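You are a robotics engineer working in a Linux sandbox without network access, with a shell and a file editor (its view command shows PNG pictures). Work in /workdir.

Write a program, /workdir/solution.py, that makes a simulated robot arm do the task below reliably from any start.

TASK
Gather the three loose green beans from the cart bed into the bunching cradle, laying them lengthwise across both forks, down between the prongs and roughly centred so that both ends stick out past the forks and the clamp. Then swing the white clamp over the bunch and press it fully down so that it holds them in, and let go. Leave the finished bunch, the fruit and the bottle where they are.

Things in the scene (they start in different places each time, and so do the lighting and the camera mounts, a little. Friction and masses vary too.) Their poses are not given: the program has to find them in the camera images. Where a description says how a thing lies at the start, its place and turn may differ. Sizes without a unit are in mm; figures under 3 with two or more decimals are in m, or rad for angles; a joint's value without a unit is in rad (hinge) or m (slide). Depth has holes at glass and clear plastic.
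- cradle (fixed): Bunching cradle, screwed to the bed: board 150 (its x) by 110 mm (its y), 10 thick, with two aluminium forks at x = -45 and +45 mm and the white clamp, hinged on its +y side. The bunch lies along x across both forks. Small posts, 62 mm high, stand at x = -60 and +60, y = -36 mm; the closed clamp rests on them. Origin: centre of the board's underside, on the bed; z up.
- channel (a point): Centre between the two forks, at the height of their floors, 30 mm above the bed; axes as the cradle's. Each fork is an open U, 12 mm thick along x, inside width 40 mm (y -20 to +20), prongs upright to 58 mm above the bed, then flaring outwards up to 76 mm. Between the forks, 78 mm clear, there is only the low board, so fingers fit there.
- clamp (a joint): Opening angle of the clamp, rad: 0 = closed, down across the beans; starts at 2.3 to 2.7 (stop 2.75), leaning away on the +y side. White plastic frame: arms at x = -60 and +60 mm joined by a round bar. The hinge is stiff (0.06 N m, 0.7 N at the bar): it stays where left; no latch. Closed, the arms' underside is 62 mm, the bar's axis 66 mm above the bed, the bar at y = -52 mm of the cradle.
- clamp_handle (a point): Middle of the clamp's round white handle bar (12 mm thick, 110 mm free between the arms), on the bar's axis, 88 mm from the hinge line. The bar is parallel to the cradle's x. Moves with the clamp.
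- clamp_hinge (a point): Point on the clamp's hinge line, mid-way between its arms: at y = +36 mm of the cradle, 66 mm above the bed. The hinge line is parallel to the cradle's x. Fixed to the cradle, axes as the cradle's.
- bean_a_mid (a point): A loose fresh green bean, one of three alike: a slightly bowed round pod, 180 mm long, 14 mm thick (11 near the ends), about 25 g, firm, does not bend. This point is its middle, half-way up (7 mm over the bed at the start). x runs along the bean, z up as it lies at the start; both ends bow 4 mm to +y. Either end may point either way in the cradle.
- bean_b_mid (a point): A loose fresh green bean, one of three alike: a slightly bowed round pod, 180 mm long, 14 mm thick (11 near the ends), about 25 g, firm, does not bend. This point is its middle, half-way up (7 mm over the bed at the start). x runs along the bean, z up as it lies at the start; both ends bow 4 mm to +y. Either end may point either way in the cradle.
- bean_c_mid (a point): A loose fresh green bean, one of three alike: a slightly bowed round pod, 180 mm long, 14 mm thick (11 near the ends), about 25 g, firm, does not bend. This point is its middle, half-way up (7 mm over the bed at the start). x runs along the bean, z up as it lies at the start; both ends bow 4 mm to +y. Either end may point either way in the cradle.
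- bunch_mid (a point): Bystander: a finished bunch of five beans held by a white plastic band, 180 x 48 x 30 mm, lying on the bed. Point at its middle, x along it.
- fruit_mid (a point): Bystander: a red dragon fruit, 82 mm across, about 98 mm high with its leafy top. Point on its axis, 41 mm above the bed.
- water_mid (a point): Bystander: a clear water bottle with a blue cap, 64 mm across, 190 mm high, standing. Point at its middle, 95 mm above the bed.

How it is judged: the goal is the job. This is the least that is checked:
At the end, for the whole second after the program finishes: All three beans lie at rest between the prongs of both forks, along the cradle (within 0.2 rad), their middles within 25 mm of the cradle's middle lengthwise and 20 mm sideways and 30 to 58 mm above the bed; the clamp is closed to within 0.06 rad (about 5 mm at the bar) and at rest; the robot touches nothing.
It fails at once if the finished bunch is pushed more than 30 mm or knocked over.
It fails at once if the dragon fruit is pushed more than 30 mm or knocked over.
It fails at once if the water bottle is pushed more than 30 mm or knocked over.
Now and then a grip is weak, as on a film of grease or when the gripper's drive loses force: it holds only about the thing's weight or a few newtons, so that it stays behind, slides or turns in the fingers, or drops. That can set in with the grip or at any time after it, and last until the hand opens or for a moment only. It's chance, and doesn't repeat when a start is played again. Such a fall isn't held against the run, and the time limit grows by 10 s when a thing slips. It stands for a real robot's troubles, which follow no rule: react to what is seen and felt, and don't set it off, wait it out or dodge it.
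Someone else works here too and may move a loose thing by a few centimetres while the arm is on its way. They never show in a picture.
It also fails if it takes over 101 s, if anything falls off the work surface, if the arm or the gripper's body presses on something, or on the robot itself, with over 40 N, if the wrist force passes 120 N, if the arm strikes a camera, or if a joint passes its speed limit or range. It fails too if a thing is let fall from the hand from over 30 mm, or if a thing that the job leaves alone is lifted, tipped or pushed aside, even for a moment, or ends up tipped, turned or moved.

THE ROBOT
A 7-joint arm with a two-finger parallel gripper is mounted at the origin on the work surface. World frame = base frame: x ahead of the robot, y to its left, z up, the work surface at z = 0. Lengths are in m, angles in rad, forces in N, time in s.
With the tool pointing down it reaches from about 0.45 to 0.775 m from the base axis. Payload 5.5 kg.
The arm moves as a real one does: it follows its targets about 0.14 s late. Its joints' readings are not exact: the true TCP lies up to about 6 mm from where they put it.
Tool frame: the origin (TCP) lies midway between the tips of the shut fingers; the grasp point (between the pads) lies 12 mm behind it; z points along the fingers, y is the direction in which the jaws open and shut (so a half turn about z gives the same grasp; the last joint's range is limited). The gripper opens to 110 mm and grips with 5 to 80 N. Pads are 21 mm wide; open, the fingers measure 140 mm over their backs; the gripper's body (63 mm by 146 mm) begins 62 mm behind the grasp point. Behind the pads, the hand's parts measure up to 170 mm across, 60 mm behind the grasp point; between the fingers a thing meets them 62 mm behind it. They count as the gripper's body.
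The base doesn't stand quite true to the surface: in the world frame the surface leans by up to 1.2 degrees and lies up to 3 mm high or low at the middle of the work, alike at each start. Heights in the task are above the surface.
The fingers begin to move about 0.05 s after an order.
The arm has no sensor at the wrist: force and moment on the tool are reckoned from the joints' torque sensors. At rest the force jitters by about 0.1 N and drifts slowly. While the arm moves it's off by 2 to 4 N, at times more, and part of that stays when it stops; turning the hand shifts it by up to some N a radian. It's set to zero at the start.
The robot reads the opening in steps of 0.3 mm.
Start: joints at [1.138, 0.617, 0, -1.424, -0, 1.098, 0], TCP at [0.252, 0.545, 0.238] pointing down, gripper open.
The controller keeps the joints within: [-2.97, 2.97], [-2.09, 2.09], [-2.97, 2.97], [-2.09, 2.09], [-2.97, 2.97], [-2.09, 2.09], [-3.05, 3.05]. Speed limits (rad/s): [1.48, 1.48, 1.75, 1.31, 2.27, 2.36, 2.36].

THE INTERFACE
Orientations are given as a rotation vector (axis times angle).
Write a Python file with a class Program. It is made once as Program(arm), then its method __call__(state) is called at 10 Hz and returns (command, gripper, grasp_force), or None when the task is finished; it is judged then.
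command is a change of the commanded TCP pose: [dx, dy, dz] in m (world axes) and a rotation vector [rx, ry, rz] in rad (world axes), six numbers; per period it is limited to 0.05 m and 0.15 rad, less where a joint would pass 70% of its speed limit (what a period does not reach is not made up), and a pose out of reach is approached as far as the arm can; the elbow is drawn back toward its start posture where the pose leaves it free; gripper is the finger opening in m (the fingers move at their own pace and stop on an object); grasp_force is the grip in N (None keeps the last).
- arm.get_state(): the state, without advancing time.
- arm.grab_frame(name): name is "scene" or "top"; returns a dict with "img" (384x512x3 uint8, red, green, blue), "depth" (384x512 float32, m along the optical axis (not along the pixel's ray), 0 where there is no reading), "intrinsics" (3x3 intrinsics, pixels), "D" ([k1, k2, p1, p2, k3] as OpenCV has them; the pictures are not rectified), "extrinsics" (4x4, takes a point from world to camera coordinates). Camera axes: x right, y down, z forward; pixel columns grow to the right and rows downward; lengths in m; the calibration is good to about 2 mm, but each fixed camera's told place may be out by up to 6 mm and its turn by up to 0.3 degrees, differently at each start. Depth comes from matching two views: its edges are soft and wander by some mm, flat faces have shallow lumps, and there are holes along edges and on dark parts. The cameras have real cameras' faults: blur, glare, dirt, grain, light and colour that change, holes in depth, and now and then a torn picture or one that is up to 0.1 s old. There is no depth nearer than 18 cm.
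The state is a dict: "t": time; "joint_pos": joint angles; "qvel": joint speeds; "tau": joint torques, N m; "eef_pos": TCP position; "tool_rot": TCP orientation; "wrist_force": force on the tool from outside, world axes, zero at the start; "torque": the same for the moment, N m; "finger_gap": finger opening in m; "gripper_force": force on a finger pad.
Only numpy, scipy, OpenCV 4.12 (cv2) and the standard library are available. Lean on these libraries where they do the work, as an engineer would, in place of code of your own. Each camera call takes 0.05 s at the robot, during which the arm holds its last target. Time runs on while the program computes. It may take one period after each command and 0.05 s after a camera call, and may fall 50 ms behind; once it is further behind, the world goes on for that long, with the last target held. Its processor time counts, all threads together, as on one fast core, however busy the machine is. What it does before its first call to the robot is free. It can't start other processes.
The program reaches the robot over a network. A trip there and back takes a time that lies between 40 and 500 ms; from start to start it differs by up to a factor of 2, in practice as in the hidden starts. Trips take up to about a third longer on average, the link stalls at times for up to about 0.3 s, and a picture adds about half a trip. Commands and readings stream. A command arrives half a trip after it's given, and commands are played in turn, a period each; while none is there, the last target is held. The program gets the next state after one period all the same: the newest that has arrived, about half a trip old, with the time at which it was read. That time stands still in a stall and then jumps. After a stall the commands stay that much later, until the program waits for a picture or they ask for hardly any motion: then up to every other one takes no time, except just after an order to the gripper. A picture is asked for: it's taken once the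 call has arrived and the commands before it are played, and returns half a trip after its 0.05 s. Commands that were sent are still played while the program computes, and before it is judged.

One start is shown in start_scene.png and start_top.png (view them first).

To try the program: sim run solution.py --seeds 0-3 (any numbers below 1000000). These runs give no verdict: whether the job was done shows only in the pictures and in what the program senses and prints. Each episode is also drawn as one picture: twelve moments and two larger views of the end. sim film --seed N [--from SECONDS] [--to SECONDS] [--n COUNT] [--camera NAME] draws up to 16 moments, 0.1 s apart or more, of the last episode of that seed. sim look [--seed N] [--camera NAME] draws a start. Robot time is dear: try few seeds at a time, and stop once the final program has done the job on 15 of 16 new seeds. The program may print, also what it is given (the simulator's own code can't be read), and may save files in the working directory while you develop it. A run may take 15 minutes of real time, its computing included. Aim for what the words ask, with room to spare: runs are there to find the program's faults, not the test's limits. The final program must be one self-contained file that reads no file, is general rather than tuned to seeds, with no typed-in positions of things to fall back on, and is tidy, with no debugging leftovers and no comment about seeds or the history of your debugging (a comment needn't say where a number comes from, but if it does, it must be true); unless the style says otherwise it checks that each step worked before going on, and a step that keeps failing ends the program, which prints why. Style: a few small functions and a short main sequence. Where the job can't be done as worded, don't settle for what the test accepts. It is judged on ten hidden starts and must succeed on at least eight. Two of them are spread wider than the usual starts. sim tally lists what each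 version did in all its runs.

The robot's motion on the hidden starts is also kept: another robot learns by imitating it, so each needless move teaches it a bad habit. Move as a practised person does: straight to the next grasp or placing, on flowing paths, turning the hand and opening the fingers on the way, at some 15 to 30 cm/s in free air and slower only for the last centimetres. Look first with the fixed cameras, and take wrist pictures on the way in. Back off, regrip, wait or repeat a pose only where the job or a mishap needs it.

View /workdir/start_scene.png

View /workdir/start_top.png

```bash
cd /workdir; ls -la; sim --help; nproc; python3 -V; python3 -c "import matplotlib; print('mpl')"
```

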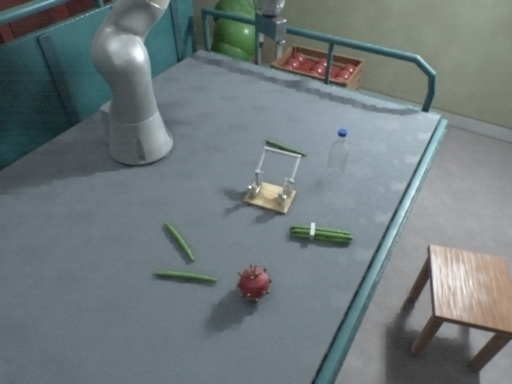

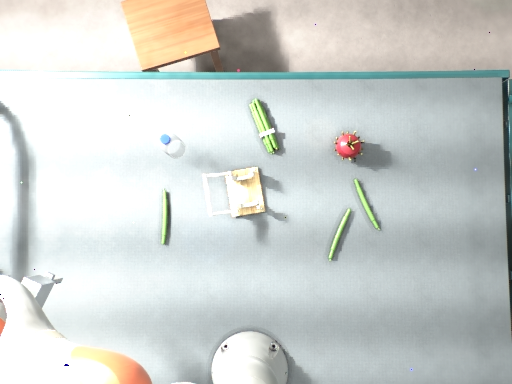

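```text
total 444
drwxr-xr-x  3 agent agent   4096 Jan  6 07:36 .
drwxr-xr-x 23 root  root    4096 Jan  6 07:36 ..
drwxr-xr-x  2 agent agent   4096 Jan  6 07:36 pics
-rw-r--r--  1 agent agent 231346 Jan  1  1970 start_scene.png
-rw-r--r--  1 agent agent 206819 Jan  1  1970 start_top.png
usage: sim [-h] {run,look,film,tally} ...

positional arguments:
  {run,look,film,tally}

options:
  -h, --help            show this help message and exit
4
Python 3.13.15
Traceback (most recent call last):
  File "<string>", line 1, in <module>
    import matplotlib; print('mpl')
    ^^^^^^^^^^^^^^^^^
ModuleNotFoundError: No module named 'matplotlib'
```

```bash
cd /workdir; ls pics; for c in run look film tally; do sim $c --help; done; python3 -c "import cv2,scipy,numpy;print(cv2.__version__,scipy.__version__,numpy.__version__)"; pip list 2>/dev/null
```

```text
usage: sim run [-h] [--seeds SEEDS] [--film] program

positional arguments:
  program

options:
  -h, --help     show this help message and exit
  --seeds SEEDS
  --film
usage: sim look [-h] [--seed SEED] [--camera CAMERA]

options:
  -h, --help       show this help message and exit
  --seed SEED
  --camera CAMERA
usage: sim film [-h] [--seed SEED] [--from START] [--to STOP] [--n N]
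                [--camera CAMERA]

options:
  -h, --help       show this help message and exit
  --seed SEED
  --from START
  --to STOP
  --n N
  --camera CAMERA
usage: sim tally [-h] [program]

positional arguments:
  program

options:
  -h, --help  show this help message and exit
4.12.0 1.16.1 2.3.5
```

```bash
cd /workdir; mkdir -p data; cat > cap.py <<'E'
import pickle, time, numpy as np, os
class Program:
    def __init__(s, arm):
        s.arm=arm
    def __call__(s, st):
        fr=[]
        for i in range(3):
            for n in ('top','scene'):
                f=s.arm.grab_frame(n); f['name']=n; f['t']=s.arm.get_state()['t']; fr.append(f)
        k=len(os.listdir('/workdir/data'))
        pickle.dump((st,fr),open('/workdir/data/cap_%d.pkl'%time.time_ns(),'wb'))
        print(st, [f['t'] for f in fr]); print(fr[0]['extrinsics'],fr[0]['intrinsics'],fr[0]['D'],fr[1]['extrinsics'],fr[1]['intrinsics'],fr[1]['D'], fr[0].keys())
        return None
E
time sim run cap.py --seeds 0-1; ls data pics
```

```text
seed 0: ran (2.74 s)
  peaks (forces smoothed over 0.04 s; joint_speed as a share of its limit): {'wrist_N': 0.03, 'joint_speed': 0.0}
  printed:
    {'t': 0.0, 'joint_pos': array([ 1.13799786e+00,  6.17298920e-01,  4.33268330e-06, -1.42439884e+00,
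            7.43066299e-08,  1.09829484e+00,  4.16058452e-06]), 'qvel': array([-0.00268503, -0.00078279, -0.00204287,  0.00012216,  0.00098112,
            0.00349585,  0.00049396]), 'tau': array([ 3.36126623e-01, -5.96378781e+01, -3.51135865e-01,  2.48733874e+01,
           -6.31640888e-01, -2.90387727e-02,  4.17429606e-02]), 'eef_pos': array([0.25165727, 0.54470385, 0.23751131]), 'tool_rot': array([-1.69192894e+00,  2.64547163e+00,  1.35700034e-03]), 'wrist_force': array([0., 0., 0.]), 'torque': array([-0.00256138, -0.0016568 , -0.00385272]), 'gripper_force': 0.0, 'finger_gap': 0.11041500000000001} [0.1917, 0.425, 0.65, 0.9, 1.1417, 1.3667]
    [[-0.00735483 -0.99984832  0.01578722 -0.05385862]
     [-0.99721107  0.00616102 -0.07437827  0.57439774]
     [ 0.07426972 -0.01629023 -0.99710513  1.51986256]
     [ 0.          0.          0.          1.        ]] [[480.4    0.   265.58]
     [  0.   480.4  195.02]
     [  0.     0.     1.  ]] [0.0734 0.     0.     0.     0.    ] [[ 0.86094708  0.50865124 -0.00663636 -0.45640472]
     [ 0.35946089 -0.61755376 -0.69958218 -0.16007714]
     [-0.35994165  0.59991772 -0.71452133  1.49770503]
     [ 0.          0.          0.          1.        ]] [[386.77333333   0.         253.36666667]
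     [  0.         386.77333333 187.87333333]
     [  0.           0.           1.        ]] [-0.0021  0.      0.      0.      0.    ] dict_keys(['img', 'depth', 'intrinsics', 'D', 'extrinsics', 'name', 't'])
seed 1: ran (2.37 s)
  peaks (forces smoothed over 0.04 s; joint_speed as a share of its limit): {'wrist_N': 0.03, 'joint_speed': 0.0}
  printed:
    {'t': 0.0, 'joint_pos': array([ 1.13800058e+00,  6.17301411e-01,  5.42959310e-07, -1.42440155e+00,
            8.41952556e-07,  1.09830203e+00, -1.21065174e-06]), 'qvel': array([-0.00231914,  0.00014644,  0.00273087,  0.00228675,  0.0012952 ,
            0.0015966 ,  0.0012108 ]), 'tau': array([ 3.42206795e-01, -5.95926358e+01, -3.29386264e-01,  2.49272433e+01,
           -5.91339663e-01, -1.16625774e-02,  4.10345886e-02]), 'eef_pos': array([0.25165603, 0.54470046, 0.23750884]), 'tool_rot': array([-1.69194028e+00,  2.64547580e+00,  1.34452559e-03]), 'wrist_force': array([0., 0., 0.]), 'torque': array([ 0.0038019 , -0.00869858,  0.00257356]), 'gripper_force': 0.0, 'finger_gap': 0.11041500000000001} [0.1417, 0.3167, 0.4917, 0.675, 0.85, 1.025]
    [[-0.02014011 -0.99973478  0.01116925 -0.03049196]
     [-0.99645057  0.01915815 -0.08197092  0.57036677]
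     [ 0.0817352  -0.01278051 -0.99657213  1.53811461]
     [ 0.          0.          0.          1.        ]] [[480.4    0.   265.58]
     [  0.   480.4  195.02]
     [  0.     0.     1.  ]] [0.0734 0.     0.     0.     0.    ] [[ 8.65371525e-01  5.01130842e-01  6.03618145e-05 -4.64345655e-01]
     [ 3.45318025e-01 -5.96220813e-01 -7.24759411e-01 -1.47359201e-01]
     [-3.63163305e-01  6.27207000e-01 -6.89002027e-01  1.48597403e+00]
     [ 0.00000000e+00  0.00000000e+00  0.00000000e+00  1.00000000e+00]] [[386.77333333   0.         253.36666667]
     [  0.         386.77333333 187.87333333]
     [  0.           0.           1.        ]] [-0.0021  0.      0.      0.      0.    ] dict_keys(['img', 'depth', 'intrinsics', 'D', 'extrinsics', 'name', 't'])
2 run
data:
cap_1799221035141661037.pkl
cap_1799221035610862492.pkl

pics:

real	0m4.510s
user	0m0.027s
sys	0m0.004s
```

```bash
cd /workdir; sed -i 's/^        print(.*//' cap.py; sim run cap.py --seeds 2-15 >/dev/null; ls data pics .; cat > view.py <<'E'
import pickle,glob,cv2,numpy as np
fs=sorted(glob.glob('data/cap_*'))
for c,nm in ((0,'top'),(1,'scene')):
    ims=[pickle.load(open(f,'rb'))[1][c]['img'][:,:,::-1] for f in fs]
    cv2.imwrite('pics/all_%s.png'%nm,np.vstack([np.hstack(ims[i*4:i*4+4]) for i in range(4)]))
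E
python3 view.py
```

View /workdir/pics/all_top.png

View /workdir/pics/all_scene.png

```text
.:
cap.py
data
pics
start_scene.png
start_top.png

data:
cap_1799221035141661037.pkl
cap_1799221035610862492.pkl
cap_1799221046255531956.pkl
cap_1799221046536898977.pkl
cap_1799221046604856316.pkl
cap_1799221046660412116.pkl
cap_1799221050723639622.pkl
cap_1799221051005906494.pkl
cap_1799221051239214821.pkl
cap_1799221052309866686.pkl
cap_1799221055794076178.pkl
cap_1799221055832609866.pkl
cap_1799221056077346921.pkl
cap_1799221057278726340.pkl
cap_1799221059778488728.pkl
cap_1799221059924217293.pkl

pics:
```

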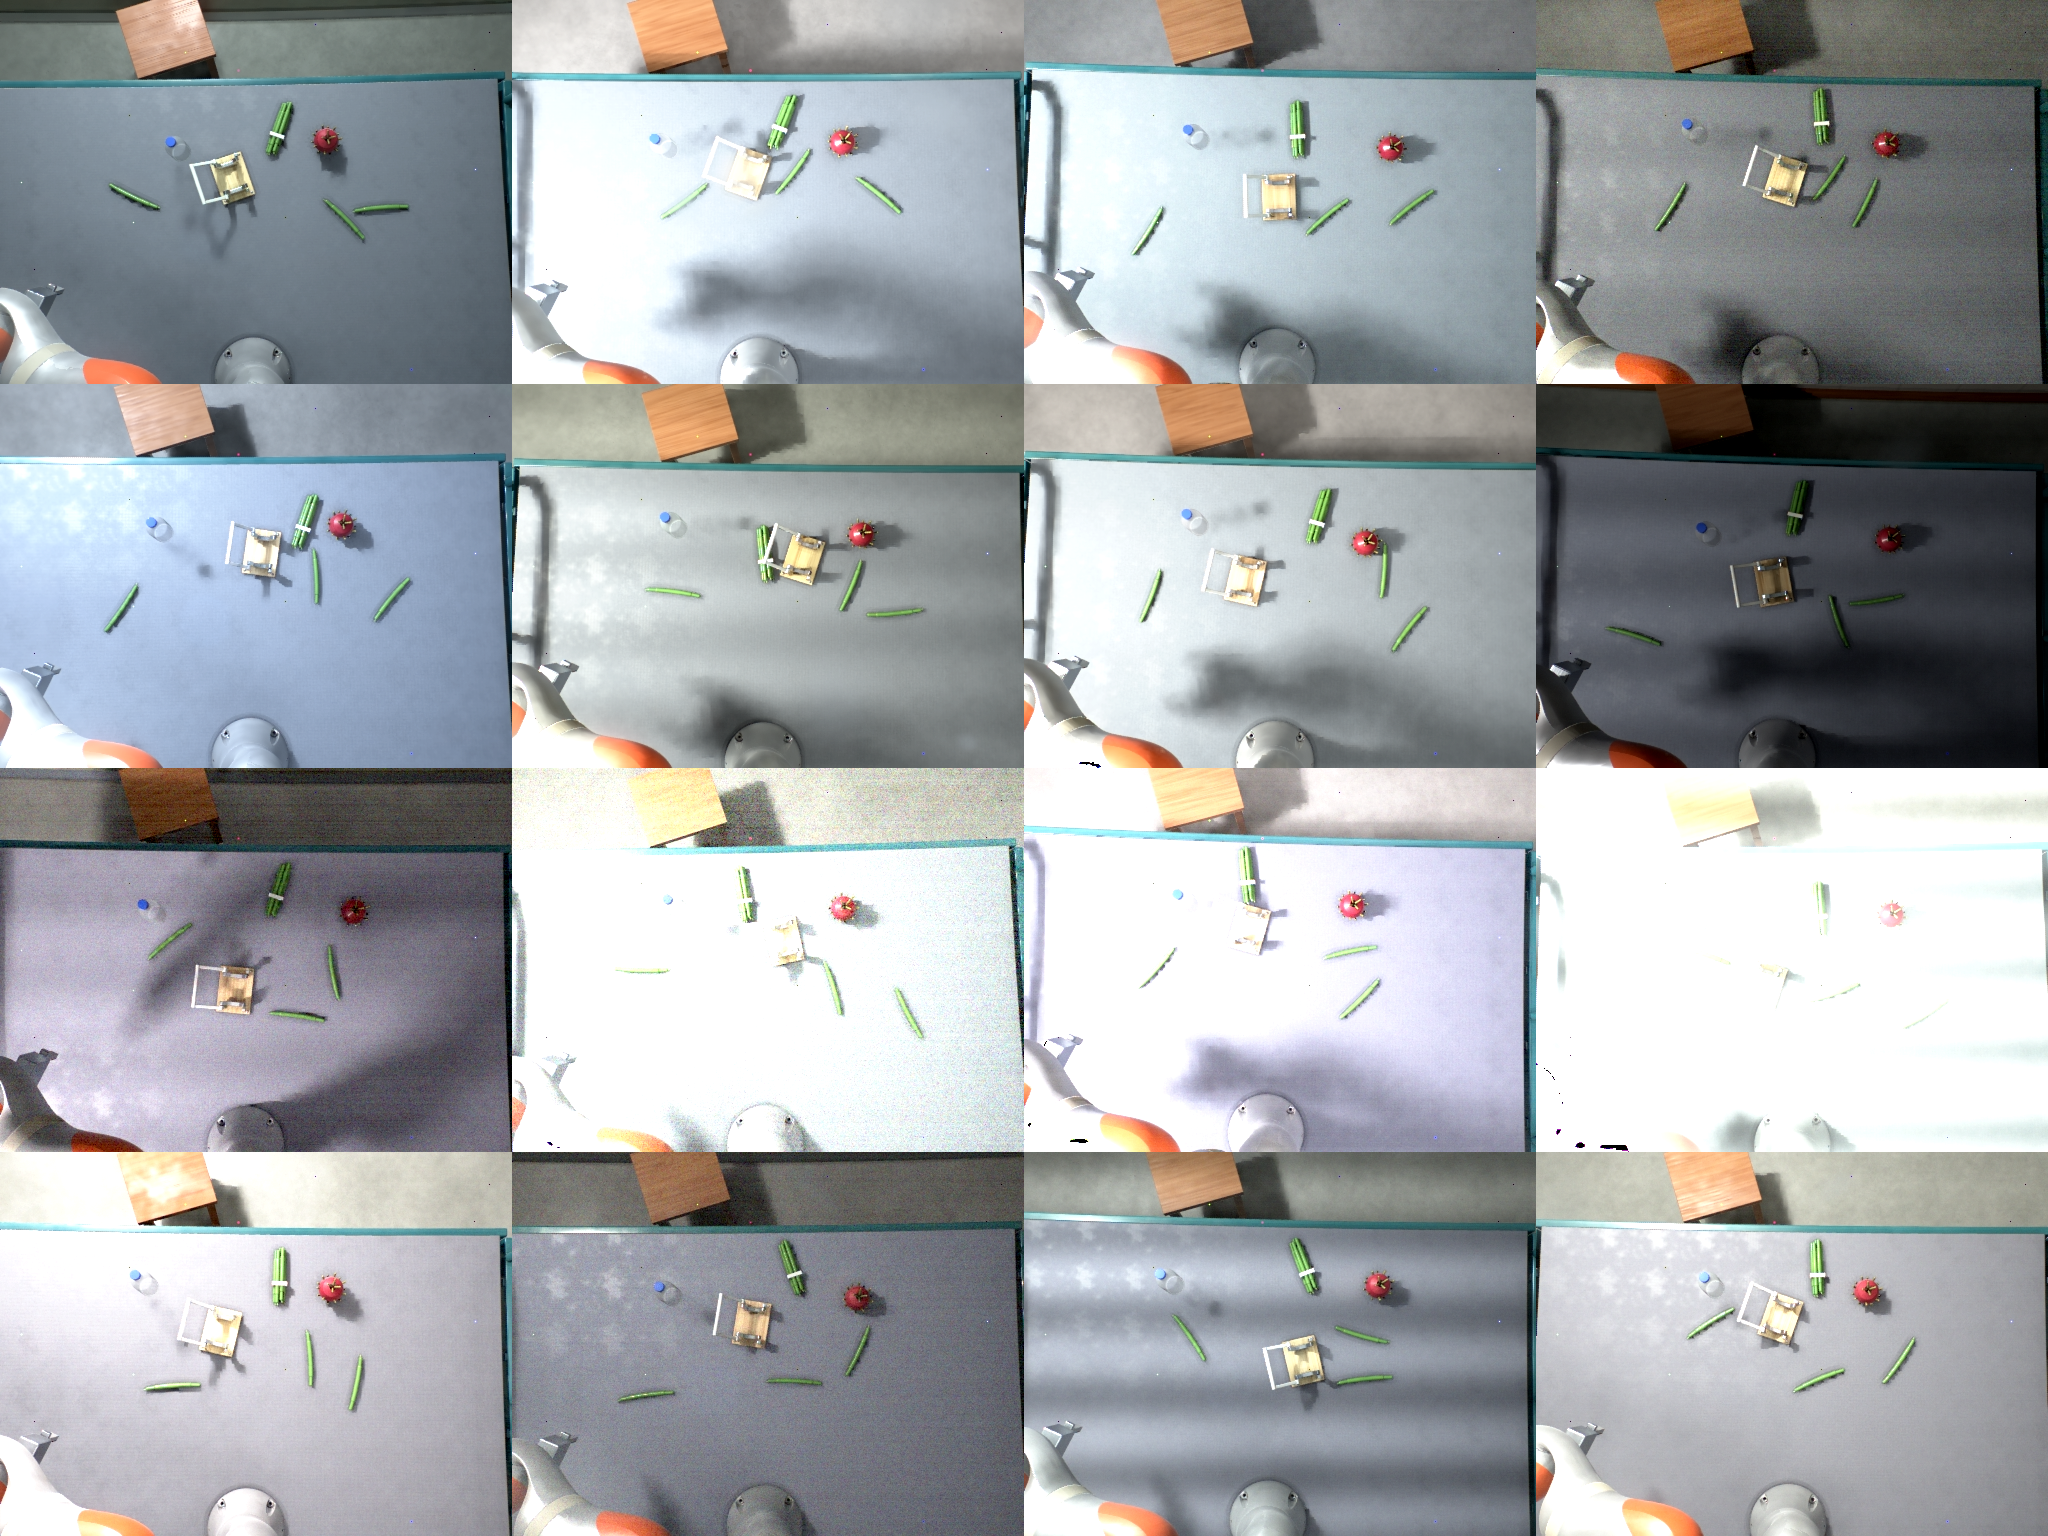

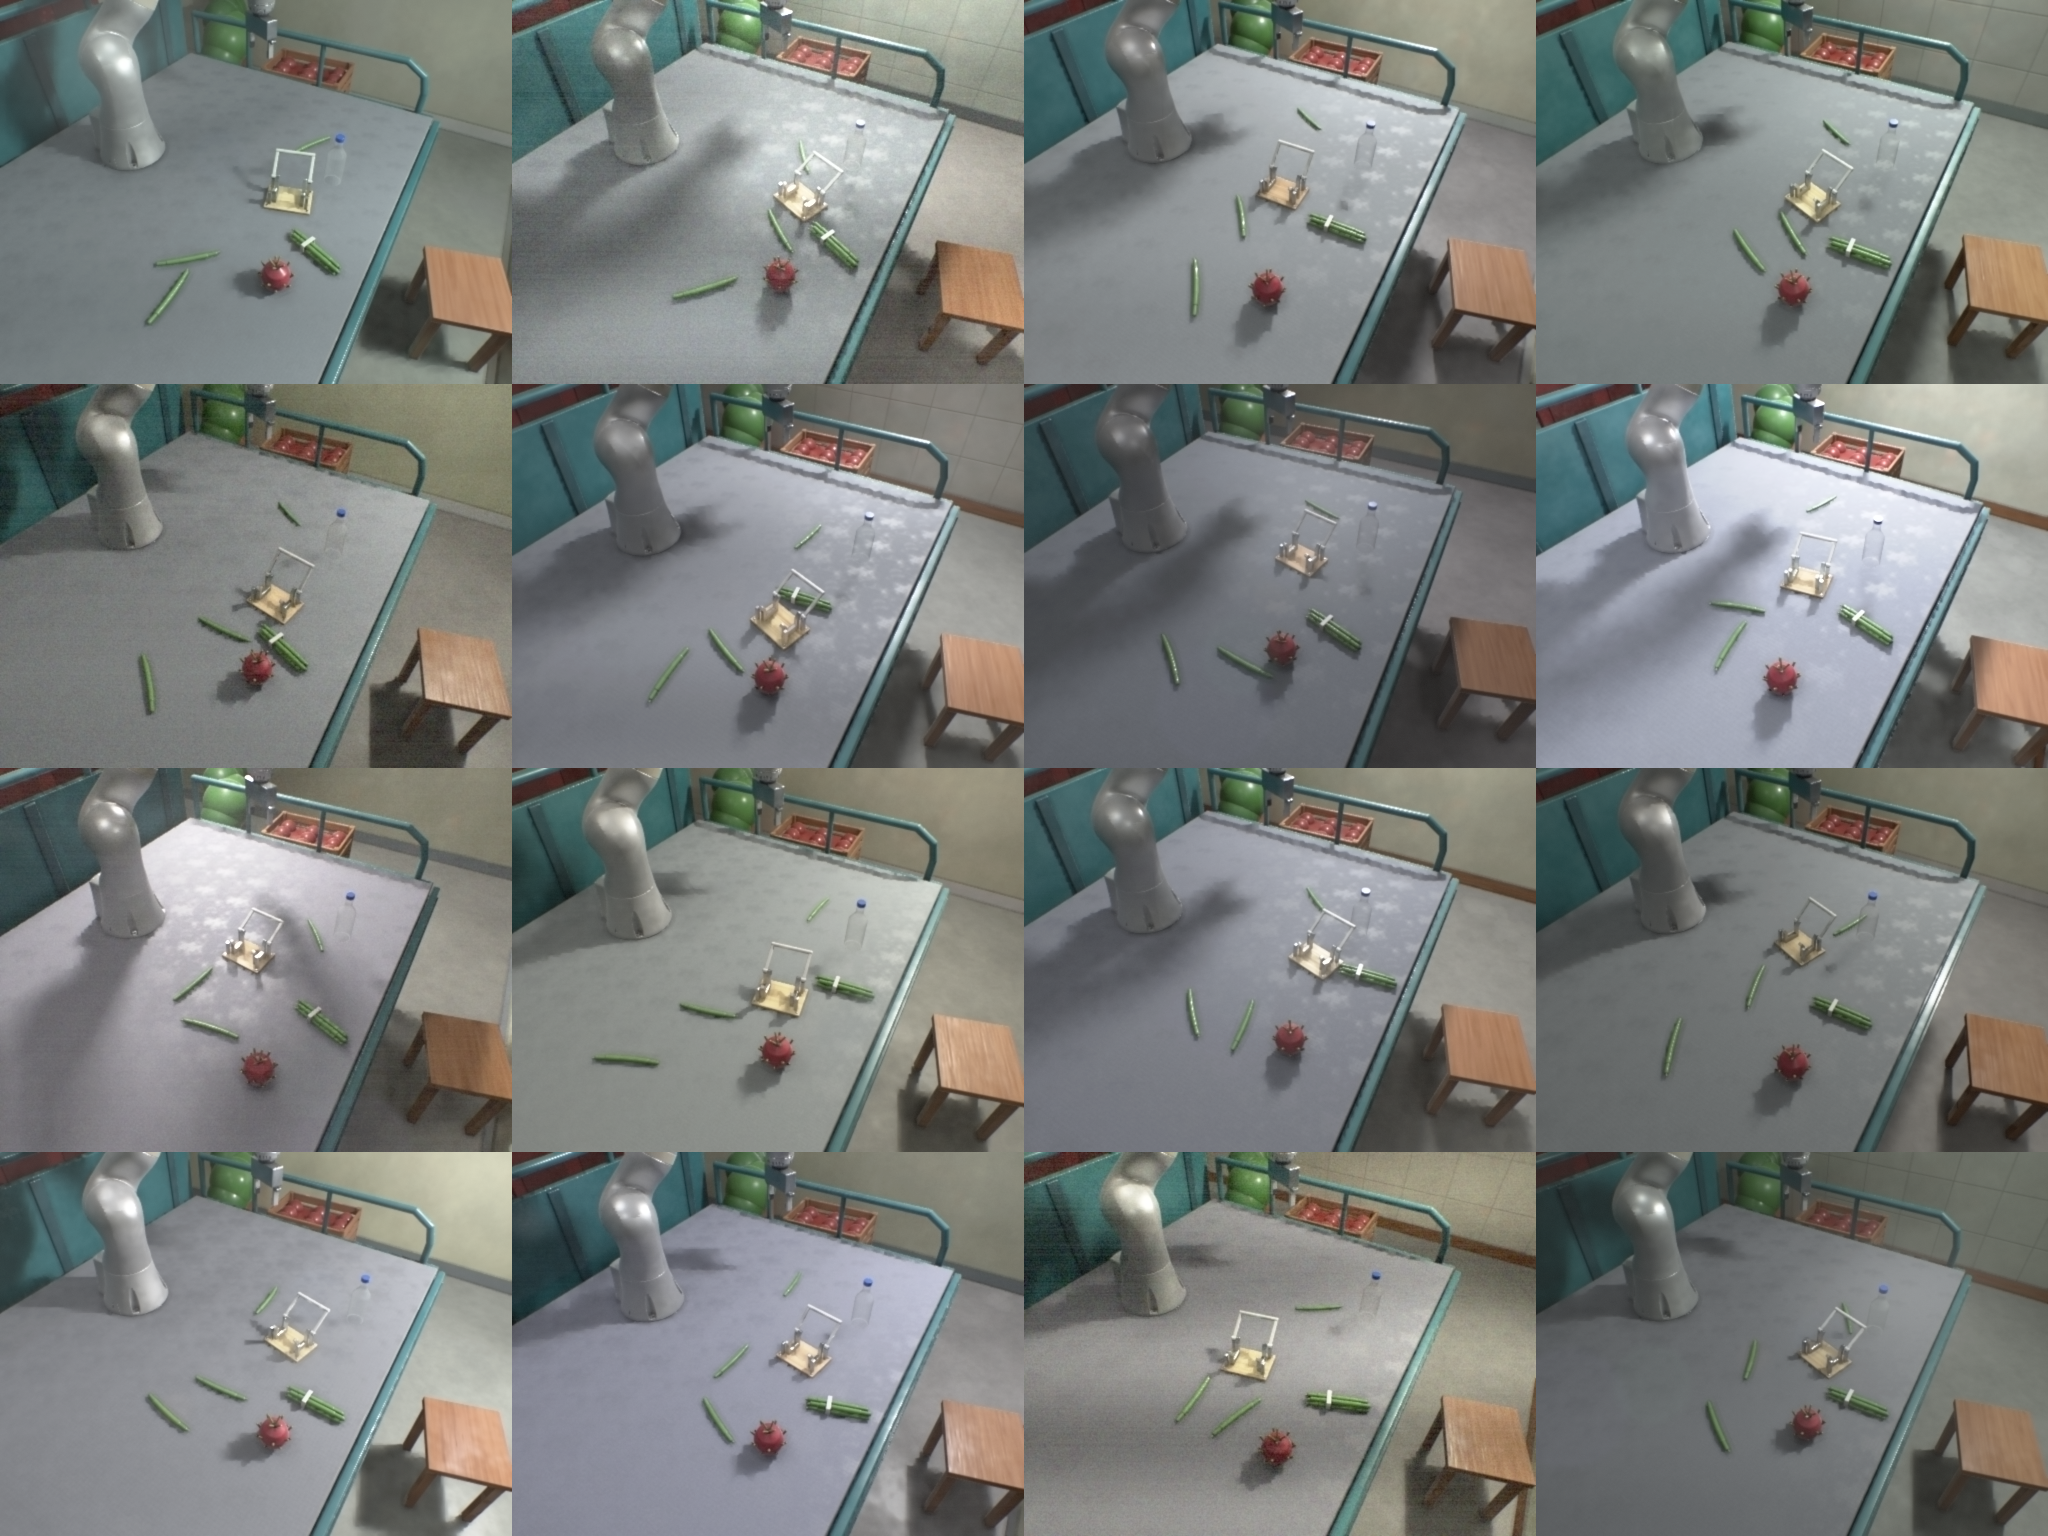

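```bash
cd /workdir; cat > view2.py <<'E'
import pickle,glob,cv2,numpy as np
fs=sorted(glob.glob('data/cap_*'))
def cloud(f):
    u,v=np.meshgrid(np.arange(512),np.arange(384))
    n=cv2.undistortPoints(np.stack([u,v],-1).reshape(-1,1,2).astype(float),f['intrinsics'],np.array(f['D'])).reshape(384,512,2)
    P=np.dstack([n,np.ones((384,512))])*f['depth'][...,None]
    T=np.linalg.inv(f['extrinsics']); return P@T[:3,:3].T+T[:3,3]
rows=[]
for k in (0,7,9,11):
    fr=pickle.load(open(fs[k],'rb'))[1]
    row=[]
    for c in (0,1):
        f=fr[c]; W=cloud(f)
        ok=(f['depth']>0)&(W[...,0]>.25)&(W[...,0]<.85)&(abs(W[...,1])<.55)&(abs(W[...,2])<.03)
        p=W[ok]
        for _ in range(3):
            A=np.c_[p[:,0]-.6,p[:,1],np.ones(len(p))]; co=np.linalg.lstsq(A,p[:,2],rcond=None)[0]; r=p[:,2]-A@co; p=p[abs(r)<2.5*r.std()]
        print(k,c,co,r.std(), (f['depth']>0).mean(), [x['img'].mean().round() for x in fr[c::2]])
        h=W[...,2]-(co[0]*(W[...,0]-.6)+co[1]*W[...,1]+co[2])
        im=cv2.applyColorMap(np.clip((h+.01)/.06*255,0,255).astype(np.uint8),cv2.COLORMAP_JET); im[f['depth']==0]=0
        sl=(slice(70,270),slice(100,420)) if c==0 else (slice(110,310),slice(100,420))
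        row+= [cv2.resize(f['img'][:,:,::-1][sl],None,fx=1.6,fy=1.6),cv2.resize(im[sl],None,fx=1.6,fy=1.6,interpolation=0)]
    rows.append(np.hstack(row))
cv2.imwrite('pics/d.png',np.vstack(rows))
E
python3 view2.py
```

View /workdir/pics/d.png

```text
0 0 [-0.00080571 -0.00993455 -0.00535128] 0.004570365046906949 0.9672749837239584 [np.float64(123.0), np.float64(123.0), np.float64(123.0)]
0 1 [ 0.00254432 -0.01184866 -0.00737468] 0.002950017573254822 0.9010416666666666 [np.float64(121.0), np.float64(121.0), np.float64(120.0)]
7 0 [-0.00162479 -0.01493152  0.00011921] 0.004465153425651224 0.9275004069010416 [np.float64(53.0), np.float64(39.0), np.float64(57.0)]
7 1 [ 0.00269163 -0.01841661 -0.01113993] 0.0030433595533593833 0.9044647216796875 [np.float64(155.0), np.float64(155.0), np.float64(155.0)]
9 0 [ 0.00121324 -0.01501139 -0.00428311] 0.004631192260427523 0.9673716227213541 [np.float64(238.0), np.float64(247.0), np.float64(246.0)]
9 1 [ 0.00153332 -0.00927686  0.00117275] 0.003053210428093729 0.9100748697916666 [np.float64(129.0), np.float64(129.0), np.float64(129.0)]
11 0 [-0.00323422 -0.0157212   0.00229492] 0.00456096153573031 0.9666798909505209 [np.float64(251.0), np.float64(252.0), np.float64(244.0)]
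11 1 [-0.0028865  -0.01479398 -0.00328977] 0.002897810800085333 0.9134877522786459 [np.float64(104.0), np.float64(104.0), np.float64(104.0)]
```

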